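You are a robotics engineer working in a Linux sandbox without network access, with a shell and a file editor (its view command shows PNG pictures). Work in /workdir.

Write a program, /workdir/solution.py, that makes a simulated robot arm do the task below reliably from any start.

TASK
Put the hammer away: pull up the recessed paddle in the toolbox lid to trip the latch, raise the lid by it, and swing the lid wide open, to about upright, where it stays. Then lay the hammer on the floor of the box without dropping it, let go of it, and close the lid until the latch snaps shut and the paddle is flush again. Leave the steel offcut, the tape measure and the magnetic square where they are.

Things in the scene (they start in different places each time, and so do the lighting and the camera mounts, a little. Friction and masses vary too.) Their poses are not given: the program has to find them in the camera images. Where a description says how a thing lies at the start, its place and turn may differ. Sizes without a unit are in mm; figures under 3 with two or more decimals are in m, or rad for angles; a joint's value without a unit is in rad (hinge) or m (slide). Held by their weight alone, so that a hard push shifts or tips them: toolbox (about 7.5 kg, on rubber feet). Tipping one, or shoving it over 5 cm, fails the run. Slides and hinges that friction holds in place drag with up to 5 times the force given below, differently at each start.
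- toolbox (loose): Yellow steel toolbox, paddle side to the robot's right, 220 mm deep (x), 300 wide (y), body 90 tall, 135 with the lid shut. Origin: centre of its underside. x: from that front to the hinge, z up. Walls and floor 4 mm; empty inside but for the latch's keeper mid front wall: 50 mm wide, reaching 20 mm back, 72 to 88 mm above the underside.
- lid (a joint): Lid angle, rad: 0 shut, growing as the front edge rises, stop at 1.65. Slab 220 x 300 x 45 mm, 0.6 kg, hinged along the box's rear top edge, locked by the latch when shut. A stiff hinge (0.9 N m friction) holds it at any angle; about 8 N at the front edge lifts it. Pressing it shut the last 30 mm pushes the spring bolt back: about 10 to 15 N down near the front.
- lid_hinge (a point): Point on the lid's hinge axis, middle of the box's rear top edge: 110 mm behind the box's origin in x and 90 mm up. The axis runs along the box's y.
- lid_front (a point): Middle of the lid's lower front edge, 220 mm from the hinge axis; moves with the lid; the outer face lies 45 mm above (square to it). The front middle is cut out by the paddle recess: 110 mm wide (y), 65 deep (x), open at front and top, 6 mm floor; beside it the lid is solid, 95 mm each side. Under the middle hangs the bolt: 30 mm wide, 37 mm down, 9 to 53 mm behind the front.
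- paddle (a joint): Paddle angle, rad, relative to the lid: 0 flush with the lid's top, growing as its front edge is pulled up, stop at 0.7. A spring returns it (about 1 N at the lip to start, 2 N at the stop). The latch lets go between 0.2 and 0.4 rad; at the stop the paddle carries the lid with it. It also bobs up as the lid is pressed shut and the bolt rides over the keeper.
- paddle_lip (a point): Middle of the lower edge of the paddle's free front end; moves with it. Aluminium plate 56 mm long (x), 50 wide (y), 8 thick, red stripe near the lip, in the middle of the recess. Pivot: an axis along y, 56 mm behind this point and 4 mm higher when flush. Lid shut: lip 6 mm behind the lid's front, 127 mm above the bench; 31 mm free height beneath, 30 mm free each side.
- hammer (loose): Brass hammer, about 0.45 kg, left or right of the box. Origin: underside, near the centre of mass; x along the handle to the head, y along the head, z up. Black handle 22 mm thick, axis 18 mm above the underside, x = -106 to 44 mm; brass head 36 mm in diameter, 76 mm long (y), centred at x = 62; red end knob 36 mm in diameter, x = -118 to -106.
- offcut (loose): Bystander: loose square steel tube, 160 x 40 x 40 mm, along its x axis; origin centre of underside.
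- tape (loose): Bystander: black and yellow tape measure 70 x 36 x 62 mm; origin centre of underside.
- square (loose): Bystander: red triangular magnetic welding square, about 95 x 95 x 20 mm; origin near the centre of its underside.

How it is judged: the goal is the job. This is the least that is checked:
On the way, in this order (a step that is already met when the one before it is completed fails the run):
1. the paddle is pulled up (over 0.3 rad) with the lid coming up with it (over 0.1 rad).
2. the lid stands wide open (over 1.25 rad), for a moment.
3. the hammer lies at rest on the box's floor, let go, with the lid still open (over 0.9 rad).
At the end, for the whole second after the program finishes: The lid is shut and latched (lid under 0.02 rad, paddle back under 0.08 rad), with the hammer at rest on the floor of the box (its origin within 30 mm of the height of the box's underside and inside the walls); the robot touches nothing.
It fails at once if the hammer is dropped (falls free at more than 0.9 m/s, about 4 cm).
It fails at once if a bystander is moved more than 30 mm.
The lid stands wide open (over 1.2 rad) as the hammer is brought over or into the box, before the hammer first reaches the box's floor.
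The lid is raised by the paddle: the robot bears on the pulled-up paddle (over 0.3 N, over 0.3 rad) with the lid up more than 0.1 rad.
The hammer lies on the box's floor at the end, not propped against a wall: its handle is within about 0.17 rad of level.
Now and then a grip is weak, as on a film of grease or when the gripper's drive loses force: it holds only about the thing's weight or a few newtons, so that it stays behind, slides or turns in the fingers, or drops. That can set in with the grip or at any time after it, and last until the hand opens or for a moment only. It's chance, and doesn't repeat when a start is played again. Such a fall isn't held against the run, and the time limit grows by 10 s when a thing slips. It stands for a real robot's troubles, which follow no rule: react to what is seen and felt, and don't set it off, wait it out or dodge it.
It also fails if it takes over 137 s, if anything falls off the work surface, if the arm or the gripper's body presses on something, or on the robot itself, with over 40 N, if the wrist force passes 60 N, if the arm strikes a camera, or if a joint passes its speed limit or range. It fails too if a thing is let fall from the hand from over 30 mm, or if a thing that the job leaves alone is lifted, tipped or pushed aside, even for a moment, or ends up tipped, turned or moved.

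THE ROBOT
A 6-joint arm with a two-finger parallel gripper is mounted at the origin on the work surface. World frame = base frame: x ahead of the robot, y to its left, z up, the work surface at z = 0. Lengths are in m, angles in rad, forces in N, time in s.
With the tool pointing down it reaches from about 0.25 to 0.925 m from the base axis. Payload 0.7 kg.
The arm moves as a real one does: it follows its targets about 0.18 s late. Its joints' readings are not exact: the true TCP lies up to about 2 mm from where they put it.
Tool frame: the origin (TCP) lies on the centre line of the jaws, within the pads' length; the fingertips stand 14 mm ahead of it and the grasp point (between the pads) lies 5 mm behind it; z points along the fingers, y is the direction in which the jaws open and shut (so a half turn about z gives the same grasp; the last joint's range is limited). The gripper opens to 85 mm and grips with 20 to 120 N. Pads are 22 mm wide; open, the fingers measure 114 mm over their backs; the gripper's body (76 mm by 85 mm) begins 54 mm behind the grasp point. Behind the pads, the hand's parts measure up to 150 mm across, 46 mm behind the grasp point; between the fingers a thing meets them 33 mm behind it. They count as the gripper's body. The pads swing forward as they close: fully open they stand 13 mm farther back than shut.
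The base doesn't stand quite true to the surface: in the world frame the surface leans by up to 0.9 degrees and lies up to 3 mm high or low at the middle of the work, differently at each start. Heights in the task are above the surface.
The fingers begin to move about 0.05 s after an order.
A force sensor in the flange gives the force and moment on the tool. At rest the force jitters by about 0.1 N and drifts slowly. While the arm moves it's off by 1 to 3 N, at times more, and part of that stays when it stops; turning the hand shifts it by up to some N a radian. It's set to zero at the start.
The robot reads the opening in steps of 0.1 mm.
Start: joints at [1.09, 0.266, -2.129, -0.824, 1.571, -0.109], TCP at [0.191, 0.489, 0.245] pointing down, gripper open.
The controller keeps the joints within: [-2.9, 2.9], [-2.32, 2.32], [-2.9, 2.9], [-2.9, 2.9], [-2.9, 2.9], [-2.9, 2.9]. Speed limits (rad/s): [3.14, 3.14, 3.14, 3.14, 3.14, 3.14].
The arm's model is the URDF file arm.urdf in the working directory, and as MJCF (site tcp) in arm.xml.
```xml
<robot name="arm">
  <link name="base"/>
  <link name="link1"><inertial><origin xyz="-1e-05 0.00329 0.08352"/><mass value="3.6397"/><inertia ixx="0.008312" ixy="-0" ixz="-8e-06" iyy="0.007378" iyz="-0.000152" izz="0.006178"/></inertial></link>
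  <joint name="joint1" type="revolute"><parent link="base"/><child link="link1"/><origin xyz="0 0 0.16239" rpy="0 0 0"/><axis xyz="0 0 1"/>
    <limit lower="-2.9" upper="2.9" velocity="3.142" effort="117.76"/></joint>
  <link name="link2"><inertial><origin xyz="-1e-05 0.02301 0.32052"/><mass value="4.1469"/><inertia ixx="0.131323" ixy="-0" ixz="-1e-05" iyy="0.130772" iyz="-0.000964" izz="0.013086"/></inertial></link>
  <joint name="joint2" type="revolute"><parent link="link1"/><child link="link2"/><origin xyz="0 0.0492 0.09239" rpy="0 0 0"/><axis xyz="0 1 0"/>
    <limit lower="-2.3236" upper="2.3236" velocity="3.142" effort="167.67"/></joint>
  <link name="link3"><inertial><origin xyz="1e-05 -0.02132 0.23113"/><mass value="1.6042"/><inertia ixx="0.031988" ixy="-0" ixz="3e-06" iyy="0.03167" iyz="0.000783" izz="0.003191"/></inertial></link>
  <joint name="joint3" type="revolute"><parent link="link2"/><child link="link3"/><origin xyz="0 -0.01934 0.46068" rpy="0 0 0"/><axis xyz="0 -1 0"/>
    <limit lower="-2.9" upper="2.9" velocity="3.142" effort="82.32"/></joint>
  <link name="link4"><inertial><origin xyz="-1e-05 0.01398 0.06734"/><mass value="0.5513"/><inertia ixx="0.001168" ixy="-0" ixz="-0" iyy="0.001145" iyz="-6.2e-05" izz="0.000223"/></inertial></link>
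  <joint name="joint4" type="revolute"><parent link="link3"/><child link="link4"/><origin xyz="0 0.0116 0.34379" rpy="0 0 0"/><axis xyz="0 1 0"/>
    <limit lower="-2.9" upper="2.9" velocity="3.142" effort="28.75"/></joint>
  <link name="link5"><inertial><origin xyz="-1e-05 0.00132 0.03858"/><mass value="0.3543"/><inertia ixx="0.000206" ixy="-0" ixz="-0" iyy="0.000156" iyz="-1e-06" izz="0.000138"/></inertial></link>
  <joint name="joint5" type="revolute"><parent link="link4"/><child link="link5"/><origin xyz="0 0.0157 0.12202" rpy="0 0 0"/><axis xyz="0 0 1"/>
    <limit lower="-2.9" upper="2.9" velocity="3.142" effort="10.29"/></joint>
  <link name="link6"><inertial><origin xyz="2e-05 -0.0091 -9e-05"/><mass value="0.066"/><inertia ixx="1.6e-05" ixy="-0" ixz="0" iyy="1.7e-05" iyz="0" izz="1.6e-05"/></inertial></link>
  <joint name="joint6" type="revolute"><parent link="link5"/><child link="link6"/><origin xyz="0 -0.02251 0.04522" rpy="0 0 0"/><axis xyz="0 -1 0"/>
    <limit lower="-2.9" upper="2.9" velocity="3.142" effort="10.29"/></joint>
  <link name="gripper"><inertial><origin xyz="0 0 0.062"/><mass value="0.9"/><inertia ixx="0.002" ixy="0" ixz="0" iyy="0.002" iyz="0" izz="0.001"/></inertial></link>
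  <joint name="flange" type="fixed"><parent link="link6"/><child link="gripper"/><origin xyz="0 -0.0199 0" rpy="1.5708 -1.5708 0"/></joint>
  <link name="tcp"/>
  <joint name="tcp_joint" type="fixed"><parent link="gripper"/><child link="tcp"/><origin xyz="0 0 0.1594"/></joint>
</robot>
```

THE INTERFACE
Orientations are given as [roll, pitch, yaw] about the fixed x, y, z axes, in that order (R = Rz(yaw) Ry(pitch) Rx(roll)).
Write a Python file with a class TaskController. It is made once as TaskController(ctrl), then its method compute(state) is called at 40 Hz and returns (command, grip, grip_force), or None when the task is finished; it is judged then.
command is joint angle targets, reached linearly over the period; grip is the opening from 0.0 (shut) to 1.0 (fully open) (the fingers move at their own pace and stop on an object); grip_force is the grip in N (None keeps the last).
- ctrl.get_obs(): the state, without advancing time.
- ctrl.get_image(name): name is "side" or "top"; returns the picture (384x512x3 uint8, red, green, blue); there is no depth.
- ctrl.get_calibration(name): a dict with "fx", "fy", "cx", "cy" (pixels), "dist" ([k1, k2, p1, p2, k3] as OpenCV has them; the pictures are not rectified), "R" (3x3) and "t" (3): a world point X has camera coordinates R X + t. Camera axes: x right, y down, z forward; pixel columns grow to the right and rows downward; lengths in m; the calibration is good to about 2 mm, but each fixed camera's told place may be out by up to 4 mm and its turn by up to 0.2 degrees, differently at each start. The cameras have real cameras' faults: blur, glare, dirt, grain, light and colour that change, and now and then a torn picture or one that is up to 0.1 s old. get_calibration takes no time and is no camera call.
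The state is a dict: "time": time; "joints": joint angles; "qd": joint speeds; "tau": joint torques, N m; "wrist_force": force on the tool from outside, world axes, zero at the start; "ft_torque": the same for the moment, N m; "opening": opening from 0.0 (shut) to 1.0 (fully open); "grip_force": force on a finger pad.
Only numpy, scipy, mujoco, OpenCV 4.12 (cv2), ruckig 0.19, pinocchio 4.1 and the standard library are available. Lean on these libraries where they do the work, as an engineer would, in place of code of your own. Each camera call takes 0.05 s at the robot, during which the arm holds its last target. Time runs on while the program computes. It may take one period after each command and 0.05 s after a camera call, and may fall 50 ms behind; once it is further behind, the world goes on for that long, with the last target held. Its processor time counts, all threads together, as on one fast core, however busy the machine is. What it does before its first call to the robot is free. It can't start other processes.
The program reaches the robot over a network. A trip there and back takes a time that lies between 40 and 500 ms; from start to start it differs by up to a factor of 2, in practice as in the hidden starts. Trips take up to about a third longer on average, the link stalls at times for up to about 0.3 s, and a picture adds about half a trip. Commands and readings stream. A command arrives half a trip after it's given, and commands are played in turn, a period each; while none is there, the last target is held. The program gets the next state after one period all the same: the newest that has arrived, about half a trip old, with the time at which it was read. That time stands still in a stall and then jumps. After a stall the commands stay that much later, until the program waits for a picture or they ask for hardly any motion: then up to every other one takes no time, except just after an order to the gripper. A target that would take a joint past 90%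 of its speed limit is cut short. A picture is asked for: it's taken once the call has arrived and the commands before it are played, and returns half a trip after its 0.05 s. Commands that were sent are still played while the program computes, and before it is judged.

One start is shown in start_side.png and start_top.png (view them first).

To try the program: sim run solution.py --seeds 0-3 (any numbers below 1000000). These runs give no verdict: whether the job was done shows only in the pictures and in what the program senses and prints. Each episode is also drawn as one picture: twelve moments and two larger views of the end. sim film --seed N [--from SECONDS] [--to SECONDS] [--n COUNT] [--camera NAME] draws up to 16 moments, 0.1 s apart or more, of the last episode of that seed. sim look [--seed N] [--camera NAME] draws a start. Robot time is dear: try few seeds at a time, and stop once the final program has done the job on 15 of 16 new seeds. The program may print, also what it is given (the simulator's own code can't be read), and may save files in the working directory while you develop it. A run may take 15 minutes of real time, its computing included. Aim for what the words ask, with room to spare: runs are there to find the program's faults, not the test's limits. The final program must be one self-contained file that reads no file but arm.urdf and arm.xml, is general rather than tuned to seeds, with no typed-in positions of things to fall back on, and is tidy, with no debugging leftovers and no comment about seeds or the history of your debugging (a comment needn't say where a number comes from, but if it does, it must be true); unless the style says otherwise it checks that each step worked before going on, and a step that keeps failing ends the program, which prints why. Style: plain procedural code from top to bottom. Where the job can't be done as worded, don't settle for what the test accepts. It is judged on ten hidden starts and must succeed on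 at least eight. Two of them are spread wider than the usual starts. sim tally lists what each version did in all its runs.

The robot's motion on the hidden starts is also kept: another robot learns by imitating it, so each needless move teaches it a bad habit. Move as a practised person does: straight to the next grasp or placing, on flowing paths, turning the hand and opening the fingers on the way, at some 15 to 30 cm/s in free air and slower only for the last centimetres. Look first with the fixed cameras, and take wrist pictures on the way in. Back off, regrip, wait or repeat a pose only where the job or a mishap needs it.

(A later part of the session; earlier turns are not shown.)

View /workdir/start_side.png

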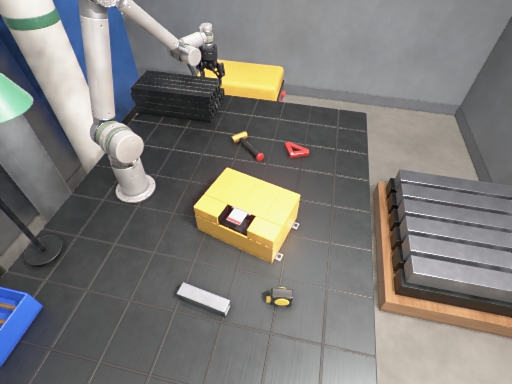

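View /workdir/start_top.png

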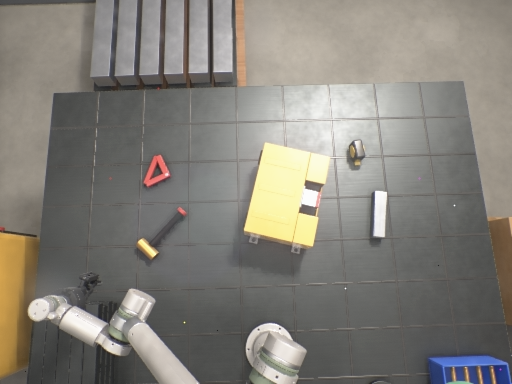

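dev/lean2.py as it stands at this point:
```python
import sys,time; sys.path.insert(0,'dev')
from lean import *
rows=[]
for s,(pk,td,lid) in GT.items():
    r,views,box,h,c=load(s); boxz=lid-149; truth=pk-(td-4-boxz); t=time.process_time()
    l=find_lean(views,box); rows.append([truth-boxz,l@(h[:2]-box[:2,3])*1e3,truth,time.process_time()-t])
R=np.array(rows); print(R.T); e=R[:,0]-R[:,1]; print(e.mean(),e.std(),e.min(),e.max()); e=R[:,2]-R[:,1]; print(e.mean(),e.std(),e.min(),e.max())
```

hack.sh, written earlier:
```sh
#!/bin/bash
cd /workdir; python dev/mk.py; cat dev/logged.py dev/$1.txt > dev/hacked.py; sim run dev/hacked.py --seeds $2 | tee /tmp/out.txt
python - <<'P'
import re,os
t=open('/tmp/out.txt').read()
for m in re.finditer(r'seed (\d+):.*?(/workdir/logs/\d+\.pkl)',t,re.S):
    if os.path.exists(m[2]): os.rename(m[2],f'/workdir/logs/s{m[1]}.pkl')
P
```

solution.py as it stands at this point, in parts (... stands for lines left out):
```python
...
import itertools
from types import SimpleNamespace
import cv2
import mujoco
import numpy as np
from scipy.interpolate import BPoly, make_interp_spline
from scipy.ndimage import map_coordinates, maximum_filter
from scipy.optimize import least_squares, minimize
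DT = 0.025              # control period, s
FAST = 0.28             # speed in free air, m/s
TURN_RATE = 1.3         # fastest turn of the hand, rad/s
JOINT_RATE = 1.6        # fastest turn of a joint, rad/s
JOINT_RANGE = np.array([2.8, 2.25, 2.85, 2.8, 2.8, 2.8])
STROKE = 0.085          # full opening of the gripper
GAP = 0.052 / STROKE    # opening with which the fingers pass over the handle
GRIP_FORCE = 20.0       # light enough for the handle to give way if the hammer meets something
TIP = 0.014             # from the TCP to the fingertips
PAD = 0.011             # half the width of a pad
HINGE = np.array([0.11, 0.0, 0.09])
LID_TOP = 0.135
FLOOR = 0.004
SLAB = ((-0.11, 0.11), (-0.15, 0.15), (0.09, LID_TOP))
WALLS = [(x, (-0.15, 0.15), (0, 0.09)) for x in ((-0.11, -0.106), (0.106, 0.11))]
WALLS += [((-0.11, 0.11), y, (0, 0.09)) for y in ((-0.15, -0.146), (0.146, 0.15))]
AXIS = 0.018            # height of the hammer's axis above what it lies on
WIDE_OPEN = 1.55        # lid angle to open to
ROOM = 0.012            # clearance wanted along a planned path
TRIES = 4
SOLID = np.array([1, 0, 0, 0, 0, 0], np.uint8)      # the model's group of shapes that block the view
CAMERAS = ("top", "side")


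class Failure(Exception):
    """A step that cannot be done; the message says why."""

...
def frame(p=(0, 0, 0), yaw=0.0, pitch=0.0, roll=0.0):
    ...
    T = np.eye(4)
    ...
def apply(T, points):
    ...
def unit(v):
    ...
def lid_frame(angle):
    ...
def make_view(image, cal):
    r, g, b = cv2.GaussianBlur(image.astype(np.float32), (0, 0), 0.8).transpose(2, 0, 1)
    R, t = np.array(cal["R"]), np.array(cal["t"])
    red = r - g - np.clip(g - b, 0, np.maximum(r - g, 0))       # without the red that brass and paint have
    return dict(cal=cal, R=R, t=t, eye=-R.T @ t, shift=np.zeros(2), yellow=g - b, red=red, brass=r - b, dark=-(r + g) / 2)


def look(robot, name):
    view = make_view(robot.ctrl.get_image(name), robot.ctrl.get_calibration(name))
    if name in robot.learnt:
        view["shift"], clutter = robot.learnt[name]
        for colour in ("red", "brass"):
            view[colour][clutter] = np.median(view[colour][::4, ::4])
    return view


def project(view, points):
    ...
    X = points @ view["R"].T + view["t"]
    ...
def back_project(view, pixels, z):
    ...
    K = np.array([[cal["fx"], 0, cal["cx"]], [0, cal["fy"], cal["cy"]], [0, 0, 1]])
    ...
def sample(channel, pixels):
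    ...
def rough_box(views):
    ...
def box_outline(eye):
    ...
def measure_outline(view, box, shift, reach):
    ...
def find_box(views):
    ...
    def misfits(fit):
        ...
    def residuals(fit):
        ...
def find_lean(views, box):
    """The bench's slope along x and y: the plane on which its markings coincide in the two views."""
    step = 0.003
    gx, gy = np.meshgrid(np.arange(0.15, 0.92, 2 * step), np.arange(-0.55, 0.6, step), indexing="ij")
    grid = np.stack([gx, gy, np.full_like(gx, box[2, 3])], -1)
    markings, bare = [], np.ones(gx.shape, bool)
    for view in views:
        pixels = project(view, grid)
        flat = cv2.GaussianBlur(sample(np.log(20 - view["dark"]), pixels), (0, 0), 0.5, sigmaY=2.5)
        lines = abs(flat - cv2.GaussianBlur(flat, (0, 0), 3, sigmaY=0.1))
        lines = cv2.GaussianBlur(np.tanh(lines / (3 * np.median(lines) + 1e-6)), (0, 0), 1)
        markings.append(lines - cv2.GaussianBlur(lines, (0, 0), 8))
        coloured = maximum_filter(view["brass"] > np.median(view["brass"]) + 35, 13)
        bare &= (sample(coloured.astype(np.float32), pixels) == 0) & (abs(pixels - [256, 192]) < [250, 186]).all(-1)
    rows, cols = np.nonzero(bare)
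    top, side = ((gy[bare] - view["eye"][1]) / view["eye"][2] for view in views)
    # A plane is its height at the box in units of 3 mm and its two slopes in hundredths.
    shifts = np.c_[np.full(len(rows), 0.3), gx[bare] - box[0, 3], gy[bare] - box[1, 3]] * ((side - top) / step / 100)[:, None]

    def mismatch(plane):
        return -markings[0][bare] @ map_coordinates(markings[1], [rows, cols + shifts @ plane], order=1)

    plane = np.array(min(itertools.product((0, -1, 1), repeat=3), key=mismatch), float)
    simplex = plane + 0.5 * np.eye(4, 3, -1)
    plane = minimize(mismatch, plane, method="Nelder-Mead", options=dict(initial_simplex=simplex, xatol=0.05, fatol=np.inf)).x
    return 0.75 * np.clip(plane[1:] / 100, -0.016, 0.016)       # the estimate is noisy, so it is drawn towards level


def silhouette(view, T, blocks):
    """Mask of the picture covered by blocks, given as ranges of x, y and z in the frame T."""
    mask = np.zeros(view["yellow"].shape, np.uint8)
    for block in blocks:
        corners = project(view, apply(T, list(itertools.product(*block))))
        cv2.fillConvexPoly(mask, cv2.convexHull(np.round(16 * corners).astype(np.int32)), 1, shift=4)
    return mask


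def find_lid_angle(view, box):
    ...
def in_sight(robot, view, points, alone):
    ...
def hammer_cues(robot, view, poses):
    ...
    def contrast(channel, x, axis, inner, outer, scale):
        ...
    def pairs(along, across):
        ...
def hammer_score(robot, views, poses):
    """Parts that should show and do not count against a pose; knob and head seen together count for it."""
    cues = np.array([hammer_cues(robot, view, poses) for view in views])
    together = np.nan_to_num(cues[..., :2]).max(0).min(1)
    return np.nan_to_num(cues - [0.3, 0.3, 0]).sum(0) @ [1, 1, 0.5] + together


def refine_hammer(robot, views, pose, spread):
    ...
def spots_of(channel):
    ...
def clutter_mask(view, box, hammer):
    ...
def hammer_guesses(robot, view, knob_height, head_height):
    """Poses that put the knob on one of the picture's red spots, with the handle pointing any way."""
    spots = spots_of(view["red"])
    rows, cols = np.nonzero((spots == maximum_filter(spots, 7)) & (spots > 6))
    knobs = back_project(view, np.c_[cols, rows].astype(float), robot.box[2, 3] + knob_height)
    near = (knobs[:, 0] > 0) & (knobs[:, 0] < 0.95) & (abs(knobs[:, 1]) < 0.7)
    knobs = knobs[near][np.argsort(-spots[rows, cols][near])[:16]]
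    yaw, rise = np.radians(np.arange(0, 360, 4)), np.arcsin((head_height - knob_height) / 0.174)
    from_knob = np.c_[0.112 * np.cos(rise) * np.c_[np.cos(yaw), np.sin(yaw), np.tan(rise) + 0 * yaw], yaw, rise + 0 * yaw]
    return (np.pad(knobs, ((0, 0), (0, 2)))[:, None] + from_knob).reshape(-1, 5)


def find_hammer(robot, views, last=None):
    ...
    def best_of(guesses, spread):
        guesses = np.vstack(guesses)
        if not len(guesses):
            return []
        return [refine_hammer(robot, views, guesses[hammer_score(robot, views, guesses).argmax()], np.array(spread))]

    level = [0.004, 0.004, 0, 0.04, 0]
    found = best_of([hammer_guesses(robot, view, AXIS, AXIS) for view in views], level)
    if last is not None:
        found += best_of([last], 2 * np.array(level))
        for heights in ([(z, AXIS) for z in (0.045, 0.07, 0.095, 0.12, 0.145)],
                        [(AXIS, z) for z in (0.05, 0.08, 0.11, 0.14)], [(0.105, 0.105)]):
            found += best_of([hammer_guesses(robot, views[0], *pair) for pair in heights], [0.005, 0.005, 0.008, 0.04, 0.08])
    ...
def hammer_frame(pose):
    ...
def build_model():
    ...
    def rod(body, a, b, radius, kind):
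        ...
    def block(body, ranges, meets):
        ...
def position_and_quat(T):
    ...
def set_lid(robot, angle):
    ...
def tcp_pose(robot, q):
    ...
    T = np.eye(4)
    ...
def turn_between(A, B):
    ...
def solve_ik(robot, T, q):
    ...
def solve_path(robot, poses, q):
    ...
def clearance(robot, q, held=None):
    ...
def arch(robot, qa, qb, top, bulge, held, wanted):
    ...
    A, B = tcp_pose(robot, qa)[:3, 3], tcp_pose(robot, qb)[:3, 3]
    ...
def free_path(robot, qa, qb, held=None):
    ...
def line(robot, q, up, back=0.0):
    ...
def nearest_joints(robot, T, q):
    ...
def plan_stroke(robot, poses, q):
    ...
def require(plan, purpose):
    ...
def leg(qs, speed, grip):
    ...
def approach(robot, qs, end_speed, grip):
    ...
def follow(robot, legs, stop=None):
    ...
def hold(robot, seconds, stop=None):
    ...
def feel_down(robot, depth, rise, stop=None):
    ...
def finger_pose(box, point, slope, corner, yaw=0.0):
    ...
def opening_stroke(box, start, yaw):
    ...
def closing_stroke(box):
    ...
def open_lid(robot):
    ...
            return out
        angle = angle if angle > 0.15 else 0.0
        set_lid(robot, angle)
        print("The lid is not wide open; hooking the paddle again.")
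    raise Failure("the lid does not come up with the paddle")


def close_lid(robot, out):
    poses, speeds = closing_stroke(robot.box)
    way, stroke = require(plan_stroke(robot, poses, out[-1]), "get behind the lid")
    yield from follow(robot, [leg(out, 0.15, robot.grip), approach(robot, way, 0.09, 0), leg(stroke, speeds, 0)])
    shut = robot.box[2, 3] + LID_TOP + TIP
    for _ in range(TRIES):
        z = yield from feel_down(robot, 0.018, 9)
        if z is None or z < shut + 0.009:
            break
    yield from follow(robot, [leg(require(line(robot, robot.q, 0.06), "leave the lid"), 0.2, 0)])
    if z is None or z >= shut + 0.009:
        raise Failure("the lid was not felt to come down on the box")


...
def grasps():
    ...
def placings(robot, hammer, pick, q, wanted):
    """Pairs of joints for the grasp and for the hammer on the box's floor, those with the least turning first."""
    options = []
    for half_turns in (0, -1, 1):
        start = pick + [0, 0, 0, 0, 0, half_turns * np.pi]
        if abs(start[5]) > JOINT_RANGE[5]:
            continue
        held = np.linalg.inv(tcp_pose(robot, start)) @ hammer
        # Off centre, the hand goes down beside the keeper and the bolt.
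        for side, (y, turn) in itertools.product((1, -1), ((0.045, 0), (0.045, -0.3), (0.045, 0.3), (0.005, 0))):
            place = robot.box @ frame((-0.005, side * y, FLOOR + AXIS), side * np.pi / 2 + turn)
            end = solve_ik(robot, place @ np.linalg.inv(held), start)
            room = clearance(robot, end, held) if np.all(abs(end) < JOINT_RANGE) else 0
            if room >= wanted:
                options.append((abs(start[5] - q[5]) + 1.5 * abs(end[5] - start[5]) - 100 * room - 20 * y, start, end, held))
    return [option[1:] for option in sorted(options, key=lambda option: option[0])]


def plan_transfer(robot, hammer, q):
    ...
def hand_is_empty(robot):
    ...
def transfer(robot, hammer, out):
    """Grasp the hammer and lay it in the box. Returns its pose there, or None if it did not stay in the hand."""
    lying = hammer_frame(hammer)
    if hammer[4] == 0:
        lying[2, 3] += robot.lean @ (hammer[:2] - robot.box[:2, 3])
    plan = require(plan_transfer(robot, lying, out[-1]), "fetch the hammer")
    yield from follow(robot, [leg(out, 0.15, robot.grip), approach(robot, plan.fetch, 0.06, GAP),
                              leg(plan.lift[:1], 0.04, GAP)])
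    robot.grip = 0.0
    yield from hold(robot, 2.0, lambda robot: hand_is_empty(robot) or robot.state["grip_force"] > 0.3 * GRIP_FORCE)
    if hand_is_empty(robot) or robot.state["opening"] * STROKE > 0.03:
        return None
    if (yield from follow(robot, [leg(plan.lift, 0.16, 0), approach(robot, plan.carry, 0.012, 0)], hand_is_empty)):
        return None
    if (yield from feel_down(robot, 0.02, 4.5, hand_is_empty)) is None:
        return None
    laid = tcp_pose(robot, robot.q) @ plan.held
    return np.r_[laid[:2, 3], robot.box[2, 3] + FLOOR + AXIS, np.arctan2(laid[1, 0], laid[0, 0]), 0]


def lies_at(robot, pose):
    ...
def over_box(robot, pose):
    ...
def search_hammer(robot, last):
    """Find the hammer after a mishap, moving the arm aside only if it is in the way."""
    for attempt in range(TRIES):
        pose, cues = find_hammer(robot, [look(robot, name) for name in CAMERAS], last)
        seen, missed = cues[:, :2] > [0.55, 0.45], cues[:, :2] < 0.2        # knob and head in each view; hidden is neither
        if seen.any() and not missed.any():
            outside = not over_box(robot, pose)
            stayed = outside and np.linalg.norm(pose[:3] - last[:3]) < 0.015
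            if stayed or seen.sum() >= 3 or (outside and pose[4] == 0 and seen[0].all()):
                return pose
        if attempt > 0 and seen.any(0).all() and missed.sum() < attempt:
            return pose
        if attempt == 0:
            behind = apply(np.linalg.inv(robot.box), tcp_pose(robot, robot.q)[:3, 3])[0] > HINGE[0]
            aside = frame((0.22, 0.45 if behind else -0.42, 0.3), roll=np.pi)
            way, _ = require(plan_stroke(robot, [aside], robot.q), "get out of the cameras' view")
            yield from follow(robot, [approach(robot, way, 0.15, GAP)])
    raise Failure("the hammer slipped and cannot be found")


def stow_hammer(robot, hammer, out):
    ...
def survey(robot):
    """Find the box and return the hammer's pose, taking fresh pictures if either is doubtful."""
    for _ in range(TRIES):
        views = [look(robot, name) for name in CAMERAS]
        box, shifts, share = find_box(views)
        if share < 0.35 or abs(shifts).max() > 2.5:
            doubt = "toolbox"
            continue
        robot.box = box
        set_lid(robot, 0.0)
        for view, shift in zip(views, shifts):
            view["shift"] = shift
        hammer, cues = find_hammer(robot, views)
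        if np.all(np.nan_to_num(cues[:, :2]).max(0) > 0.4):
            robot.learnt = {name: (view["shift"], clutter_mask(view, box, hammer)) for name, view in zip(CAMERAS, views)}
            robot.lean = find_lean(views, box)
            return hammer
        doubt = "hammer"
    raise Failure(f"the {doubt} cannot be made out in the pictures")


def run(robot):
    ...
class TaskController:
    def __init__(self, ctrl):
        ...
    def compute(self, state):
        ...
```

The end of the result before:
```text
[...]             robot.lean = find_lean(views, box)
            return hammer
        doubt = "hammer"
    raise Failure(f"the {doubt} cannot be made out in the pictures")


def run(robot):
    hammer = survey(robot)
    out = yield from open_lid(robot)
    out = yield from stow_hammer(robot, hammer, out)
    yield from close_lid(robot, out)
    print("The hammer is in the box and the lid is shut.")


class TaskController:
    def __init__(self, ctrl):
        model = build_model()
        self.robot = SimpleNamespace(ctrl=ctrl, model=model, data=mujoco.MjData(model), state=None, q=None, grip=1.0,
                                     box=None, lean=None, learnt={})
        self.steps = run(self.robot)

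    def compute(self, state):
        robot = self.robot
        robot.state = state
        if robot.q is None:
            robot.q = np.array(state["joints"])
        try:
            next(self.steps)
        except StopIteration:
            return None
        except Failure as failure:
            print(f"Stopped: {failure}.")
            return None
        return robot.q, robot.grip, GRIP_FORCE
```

```bash
cd /workdir; python - <<'E'
s=open('solution.py').read()
def rep(a,b):
    global s
    assert s.count(a)==1,a
    s=s.replace(a,b)
a=s.index("    rows, cols = np.nonzero(bare)"); b=s.index("def silhouette(")
s=s[:a]+'''    rows, cols = np.nonzero(bare)
    cols = cols + np.random.default_rng(0).random(len(cols))        # so that whole-pixel shifts are not favoured
    reference = map_coordinates(markings[0], [rows, cols], order=1)
    top, side = ((gy[bare] - view["eye"][1]) / view["eye"][2] for view in views)
    # A plane is its height at the box, in units of 3 mm, and its two slopes, in hundredths.
    heights = np.c_[np.full(len(rows), 0.3), gx[bare] - box[0, 3], gy[bare] - box[1, 3]] / 100

    def mismatch(plane):
        parallax = heights @ plane * (side - top) / step
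        return -reference @ map_coordinates(markings[1], [rows, cols + parallax], order=1)

    plane = np.array(min(itertools.product((0, -1, 1), repeat=3), key=mismatch), float)
    options = dict(initial_simplex=plane + 0.5 * np.eye(4, 3, -1), xatol=0.05, fatol=np.inf)
    plane = minimize(mismatch, plane, method="Nelder-Mead", options=options).x
    return 0.7 * np.clip(plane[1:] / 100, -0.016, 0.016)        # a noisy estimate, so drawn towards level


'''+s[b:]
rep('''    return dict(cal=cal, R=R, t=t, eye=-R.T @ t, shift=np.zeros(2), yellow=g - b, red=red, brass=r - b, dark=-(r + g) / 2)''','''    return dict(cal=cal, R=R, t=t, eye=-R.T @ t, shift=np.zeros(2),
                yellow=g - b, red=red, brass=r - b, dark=-(r + g) / 2)''')
rep('''def look(robot, name):
''','''def look(robot, name):
    """Take a picture and apply what the first survey learnt about this camera."""
''')
rep('''"""Parts that should show and do not count against a pose; knob and head seen together count for it."""''','''"""A part that should show but does not lowers a pose's score; seeing both knob and head raises it."""''')
rep('''                options.append((abs(start[5] - q[5]) + 1.5 * abs(end[5] - start[5]) - 100 * room - 20 * y, start, end, held))''','''                turning = abs(start[5] - q[5]) + 1.5 * abs(end[5] - start[5])
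                options.append((turning - 100 * room - 20 * y, start, end, held))''')
rep('''"""Pairs of joints for the grasp and for the hammer on the box's floor, those with the least turning first."""''','''"""Joints at the grasp, joints at the box's floor and the hammer's frame in the hand; least turning first."""''')
rep('''    if (yield from follow(robot, [leg(plan.lift, 0.16, 0), approach(robot, plan.carry, 0.012, 0)], hand_is_empty)):
        return None
    if (yield from feel_down(robot, 0.02, 4.5, hand_is_empty)) is None:
        return None
''','''    lost = yield from follow(robot, [leg(plan.lift, 0.16, 0), approach(robot, plan.carry, 0.012, 0)], hand_is_empty)
    if lost or (yield from feel_down(robot, 0.02, 4.5, hand_is_empty)) is None:
        return None
''')
rep('''cues[:, :2] < 0.2        # knob and head in each view; hidden is neither''','''cues[:, :2] < 0.2        # a hidden end is neither''')
rep('''            robot.learnt = {name: (view["shift"], clutter_mask(view, box, hammer)) for name, view in zip(CAMERAS, views)}
''','''            for name, view in zip(CAMERAS, views):
                robot.learnt[name] = view["shift"], clutter_mask(view, box, hammer)
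''')
rep('''    from_knob = np.c_[0.112 * np.cos(rise) * np.c_[np.cos(yaw), np.sin(yaw), np.tan(rise) + 0 * yaw], yaw, rise + 0 * yaw]
''','''    rise = np.full_like(yaw, rise)
    from_knob = np.c_[0.112 * np.c_[np.cos(yaw) * np.cos(rise), np.sin(yaw) * np.cos(rise), np.sin(rise)], yaw, rise]
''')
rep('''            found += best_of([hammer_guesses(robot, views[0], *pair) for pair in heights], [0.005, 0.005, 0.008, 0.04, 0.08])''','''            guesses = [hammer_guesses(robot, views[0], *pair) for pair in heights]
            found += best_of(guesses, [0.005, 0.005, 0.008, 0.04, 0.08])''')
rep('''def close_lid(robot, out):
''','''def close_lid(robot, out):
    """Push the lid down until it is felt to rest on the box, which it can only do latched."""
''')
rep("HINGE = np","\n# The box in its own frame; blocks are ranges of x, y and z.\nHINGE = np")
rep("AXIS = 0.018 ","\nAXIS = 0.018 ")
rep("ROOM = 0.012            # clearance wanted along a planned path\nTRIES = 4\n","ROOM = 0.012            # clearance wanted along a planned path\nTRIES = 4               # attempts at a step before giving up\n")
open('solution.py','w').write(s)
E
python dev/lean2.py; awk 'length>120{print FILENAME": "FNR}' solution.py; sed -n 312,550p solution.py
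cat > dev/nohook.txt <<'E'
_os=opening_stroke; _n=[0]
def opening_stroke(box,start,yaw):
    _n[0]+=1; print('stroke from',start)
    return _os(frame((0,0,0.06*(_n[0]==1)))@box,start,yaw)
E
dev/hack.sh nohook 14
```

```text
[[-2.6 -3.2  4.   0.9 -5.   0.1 -2.9 -9.2 -1.  -0.9  3.7 -3.9 -1.9 -2.3 -6.8]
 [-0.2 -1.7  1.4  3.  -2.1 -0.3 -0.6 -5.7  0.9  1.9  2.3 -3.7  1.9 -1.5 -2.1]
 [ 0.6 -4.7  2.8  2.5 -4.1  0.4 -3.  -6.   2.4 -0.7  6.5 -1.1 -0.6 -1.9 -5.4]
 [ 0.3  0.3  0.3  0.3  0.3  0.3  0.2  0.2  0.2  0.2  0.3  0.3  0.2  0.2  0.3]]
-1.6360080859884611 1.9411821548043726 -4.738450387525975 2.600662260091661
-0.3893414193217911 2.178447512759215 -3.3384503875259695 4.185639436830371
    """The coloured things that are neither the shut box nor the hammer; they stay put and can be ignored."""
    ours = silhouette(view, hammer_frame(hammer), [((-0.125, 0.085), (-0.044, 0.044), (-0.02, 0.02))])
    ours |= silhouette(view, box, [((-0.12, 0.12), (-0.16, 0.16), (0, LID_TOP))])
    coloured = (spots_of(view["red"]) > 12) | (spots_of(view["brass"]) > 18)
    return maximum_filter(coloured & (ours == 0), 5) & (ours == 0)


def hammer_guesses(robot, view, knob_height, head_height):
    """Poses that put the knob on one of the picture's red spots, with the handle pointing any way."""
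    spots = spots_of(view["red"])
    rows, cols = np.nonzero((spots == maximum_filter(spots, 7)) & (spots > 6))
    knobs = back_project(view, np.c_[cols, rows].astype(float), robot.box[2, 3] + knob_height)
    near = (knobs[:, 0] > 0) & (knobs[:, 0] < 0.95) & (abs(knobs[:, 1]) < 0.7)
    knobs = knobs[near][np.argsort(-spots[rows, cols][near])[:16]]
    yaw, rise = np.radians(np.arange(0, 360, 4)), np.arcsin((head_height - knob_height) / 0.174)
    rise = np.full_like(yaw, rise)
    from_knob = np.c_[0.112 * np.c_[np.cos(yaw) * np.cos(rise), np.sin(yaw) * np.cos(rise), np.sin(rise)], yaw, rise]
    return (np.pad(knobs, ((0, 0), (0, 2)))[:, None] + from_knob).reshape(-1, 5)


def find_hammer(robot, views, last=None):
    """The hammer's pose and its cues in each view. After a slip from the pose last it may lie propped up."""
    def best_of(guesses, spread):
        guesses = np.vstack(guesses)
        if not len(guesses):
            return []
        return [refine_hammer(robot, views, guesses[hammer_score(robot, views, guesses).argmax()], np.array(spread))]

    level = [0.004, 0.004, 0, 0.04, 0]
    found = best_of([hammer_guesses(robot, view, AXIS, AXIS) for view in views], level)
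    if last is not None:
        found += best_of([last], 2 * np.array(level))
        for heights in ([(z, AXIS) for z in (0.045, 0.07, 0.095, 0.12, 0.145)],
                        [(AXIS, z) for z in (0.05, 0.08, 0.11, 0.14)], [(0.105, 0.105)]):
            guesses = [hammer_guesses(robot, views[0], *pair) for pair in heights]
            found += best_of(guesses, [0.005, 0.005, 0.008, 0.04, 0.08])
    in_hand = np.linalg.inv(tcp_pose(robot, robot.q))
    found = np.array([pose for pose in found if clearance(robot, robot.q, in_hand @ hammer_frame(pose)) > -0.015])
    if not len(found):
        return None, np.full((len(views), 3), np.nan)
    propped = (abs(found[:, 4]) > 0) | (found[:, 2] > 0.05)
    pose = found[np.argmax(hammer_score(robot, views, found) - 0.4 * propped)]
    return pose, np.array([hammer_cues(robot, view, pose[None])[0] for view in views])


def hammer_frame(pose):
    return frame(pose[:3], pose[3], -pose[4])


# ---------------------------------------------------------------- arm model and paths

def build_model():
    """The arm with rough shapes round its links (in mm), and the things it must keep clear of."""
    arm, hand, load = 1, 2, 4
    spec = mujoco.MjSpec.from_file("arm.xml")

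    def rod(body, a, b, radius, kind):
        body.add_geom(type=mujoco.mjtGeom.mjGEOM_CYLINDER, fromto=np.r_[a, b] / 1000, size=[radius / 1000, 0, 0],
                      contype=kind, conaffinity=0, group=int(kind == load))

    def block(body, ranges, meets):
        body.add_geom(type=mujoco.mjtGeom.mjGEOM_BOX, pos=np.mean(ranges, 1), size=np.ptp(ranges, 1) / 2,
                      contype=0, conaffinity=meets, margin=2 * ROOM, group=int(meets == arm))

    rod(spec.body("link2"), (0, 25, 0), (0, 25, 460), 45, arm)
    rod(spec.body("link3"), (0, -55, 0), (0, 95, 0), 55, arm)
    rod(spec.body("link3"), (0, -15, 0), (0, -15, 344), 34, arm)
    rod(spec.body("link4"), (0, -98, 0), (0, 40, 0), 36, arm)
    rod(spec.body("link4"), (0, 16, 0), (0, 16, 135), 34, arm)
    rod(spec.body("link5"), (0, -45, 45), (0, 75, 45), 32, arm)
    gripper = spec.body("gripper")
    rod(gripper, (0, 0, 0), (0, 0, 100), 44, hand)
    for z, half_width, radius in ((78, 68, 18), (114, 65, 18), (140, 48, 16), (160, 38, 12)):
        rod(gripper, (0, -half_width, z), (0, half_width, z), radius, hand)
    hammer = spec.worldbody.add_body(name="hammer")
    hammer.add_freejoint()
    rod(hammer, (-118, 0, 0), (44, 0, 0), 18, load)
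    rod(hammer, (62, -38, 0), (62, 38, 0), 18, load)

    block(spec.worldbody, ((-1, 1.5), (-1.5, 1.5), (-0.1, 0.062)), arm)     # up to the tallest bystander
    keeper = ((-0.106, -0.086), (-0.025, 0.025), (0.072, 0.088))
    bolt = ((-0.101, -0.057), (-0.015, 0.015), (0.053, 0.09))
    for blocks in (WALLS + [keeper], [SLAB, bolt]):
        body = spec.worldbody.add_body(mocap=True)
        for ranges in blocks:
            block(body, ranges, arm | hand | load)
    return spec.compile()


def position_and_quat(T):
    quat = np.zeros(4)
    mujoco.mju_mat2Quat(quat, T[:3, :3].ravel())
    return T[:3, 3], quat


def set_lid(robot, angle):
    """Stand the model's box where the real one is, with its lid at this angle."""
    for k, T in enumerate((robot.box, robot.box @ lid_frame(angle))):
        robot.data.mocap_pos[k], robot.data.mocap_quat[k] = position_and_quat(T)


def tcp_pose(robot, q):
    robot.data.qpos[:6] = q
    mujoco.mj_kinematics(robot.model, robot.data)
    T = np.eye(4)
    T[:3, :3], T[:3, 3] = robot.data.site_xmat[0].reshape(3, 3), robot.data.site_xpos[0]
    return T


def turn_between(A, B):
    """Rotation vector, in world axes, that turns frame A into frame B."""
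    turn = np.zeros(3)
    mujoco.mju_quat2Vel(turn, position_and_quat(B @ A.T)[1], 1.0)
    return turn


def solve_ik(robot, T, q):
    """Joint angles near q that reach T, not held to the joints' ranges; NaN if there are none."""
    jac = np.zeros((6, robot.model.nv))
    for _ in range(40):
        now = tcp_pose(robot, q)
        error = np.r_[T[:3, 3] - now[:3, 3], turn_between(now, T)]
        if abs(error).max() < 5e-5:
            return q
        mujoco.mj_comPos(robot.model, robot.data)
        mujoco.mj_jacSite(robot.model, robot.data, jac[:3], jac[3:], 0)
        J = jac[:, :6]
        step = np.linalg.solve(J.T @ J + 1e-5 * np.eye(6), J.T @ error)
        q = q + step * min(1.0, 0.4 / abs(step).max())
    return np.full(6, np.nan)


def solve_path(robot, poses, q):
    """Joints along poses, starting near q, or None if one is out of reach."""
    qs = []
    for T in poses:
        q = solve_ik(robot, T, q)
        if not np.all(abs(q) < JOINT_RANGE):
            return None
        qs.append(q)
    return np.array(qs)


def clearance(robot, q, held=None):
    """Distance from the box, its lid and the bench; held is the hammer's frame in the hand."""
    hammer = frame((0, 0, 5)) if held is None else tcp_pose(robot, q) @ held
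    robot.data.qpos[:] = np.concatenate([q, *position_and_quat(hammer)])
    mujoco.mj_kinematics(robot.model, robot.data)
    mujoco.mj_collision(robot.model, robot.data)
    return robot.data.contact.dist.min(initial=2 * ROOM)


def arch(robot, qa, qb, top, bulge, held, wanted):
    """Joints along a curve that leaves qa upwards and comes down on qb, or None if it is not clear.

    It climbs towards the height top and, at both ends, bulges away from the hinge.
    """
    A, B = tcp_pose(robot, qa)[:3, 3], tcp_pose(robot, qb)[:3, 3]
    hinge, back = apply(robot.box, HINGE), robot.box[:3, 0]
    a, b = np.r_[A[:2], max(top, A[2])], np.r_[B[:2], top]
    a_out, b_out = (p + bulge * np.sign((p - hinge) @ back) * back for p in (a, b))
    curve = BPoly(np.c_[[A, a, a_out, b_out, b, B], [0, 0, 0, 1, 1, 1]][:, None], [0, 1])
    qs = []
    for *p, share in curve(np.interp(np.arange(41), [0, 10, 30, 40], [0, 0.15, 0.85, 1])):
        q = qa + share * (qb - qa)
        T = tcp_pose(robot, q)
        T[:3, 3] = p
        q = solve_ik(robot, T, q)
        lag = 0.01 * min(1, 6 * share, 6 * (1 - share))         # the arm cuts the corners a little
        if not np.all(abs(q) < JOINT_RANGE) or clearance(robot, q, held) < wanted + lag:
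            return None
        qs.append(q)
    return np.array(qs)


def free_path(robot, qa, qb, held=None):
    """The lowest clear arch from qa to qb, or None."""
    wanted = min(ROOM, 0.7 * clearance(robot, qa, held), 0.7 * clearance(robot, qb, held))
    for top in np.arange(tcp_pose(robot, qb)[2, 3] + 0.08, 0.52, 0.04):
        for bulge in (0, 0.1, 0.2):
            qs = arch(robot, qa, qb, top, bulge, held, wanted)
            if qs is not None:
                return qs
    return None


def line(robot, q, up, back=0.0):
    """Joints along a straight line from q that goes up, and back along the box's x axis; None if out of reach."""
    T, offset = tcp_pose(robot, q), back * robot.box[:3, 0] + [0, 0, up]
    return solve_path(robot, [frame(share * offset) @ T for share in np.linspace(0, 1, 5)], q)


def nearest_joints(robot, T, q):
    """Joints for T or, the jaws being alike, for T turned half round, whichever is nearer q."""
    target = solve_ik(robot, T, q)
    options = target[5] + np.pi * np.arange(-2, 3)
    target[5] = options[np.argmin(abs(options - q[5]) + 10 * (abs(options) > 2.3))]
    return target


def plan_stroke(robot, poses, q):
    """A free path from q to the first of the poses and the joints along them all, or None."""
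    first = nearest_joints(robot, poses[0], q)
    if np.isnan(first).any():
        return None
    flip = np.linalg.inv(poses[0]) @ tcp_pose(robot, first)
    stroke = solve_path(robot, [T @ flip for T in poses], first)
    way = None if stroke is None else free_path(robot, q, first)
    return None if way is None else (way, stroke)


def require(plan, purpose):
    if plan is None:
        raise Failure(f"the arm has no clear way to {purpose}")
    return plan


# ---------------------------------------------------------------- moving

def leg(qs, speed, grip):
    """Rows of six joints, the opening and the speed with which the TCP heads for them."""
    return np.c_[qs, np.broadcast_to(grip, len(qs)), np.broadcast_to(speed, len(qs))]


def approach(robot, qs, end_speed, grip):
    """A leg that slows from FAST to end_speed over its last centimetres, while the fingers go to grip."""
    qs = make_interp_spline(np.arange(len(qs)), qs)(np.linspace(0, len(qs) - 1, 4 * len(qs)))
    points = np.array([tcp_pose(robot, q)[:3, 3] for q in qs])
    left = np.linalg.norm(points - points[-1], axis=1)
    grips = np.interp(np.linspace(0, 1, len(qs)), [0.15, 0.5], [robot.grip, grip])
    return leg(qs, np.minimum(FAST, end_speed + 2.6 * left), grips)


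def follow(robot, legs, stop=None):
    """Run through the legs in one flowing move. Brakes and returns True if stop(robot) comes true."""
    rows = np.vstack([np.r_[robot.q, robot.grip, FAST], *legs])
    poses = [tcp_pose(robot, row[:6]) for row in rows]
    times = [0.0]
    for a, b, A, B in zip(rows, rows[1:], poses, poses[1:]):
seed 14: ran (44.73 s, 0.78 s of it while the program computed)
  peaks (forces smoothed over 0.04 s; joint_speed as a share of its limit): {'wrist_N': 18.01, 'joint_speed': 0.44}
  printed:
    /workdir/logs/1799218861568480460.pkl
    stroke from 0.0
    The lid is not wide open; hooking the paddle again.
    stroke from 0.0
    The hammer is not on the floor of the box; fetching it again.
    The hammer is in the box and the lid is shut.
seed 14 drawn, picture: /workdir/pics/film_35_14.png
1 run
```

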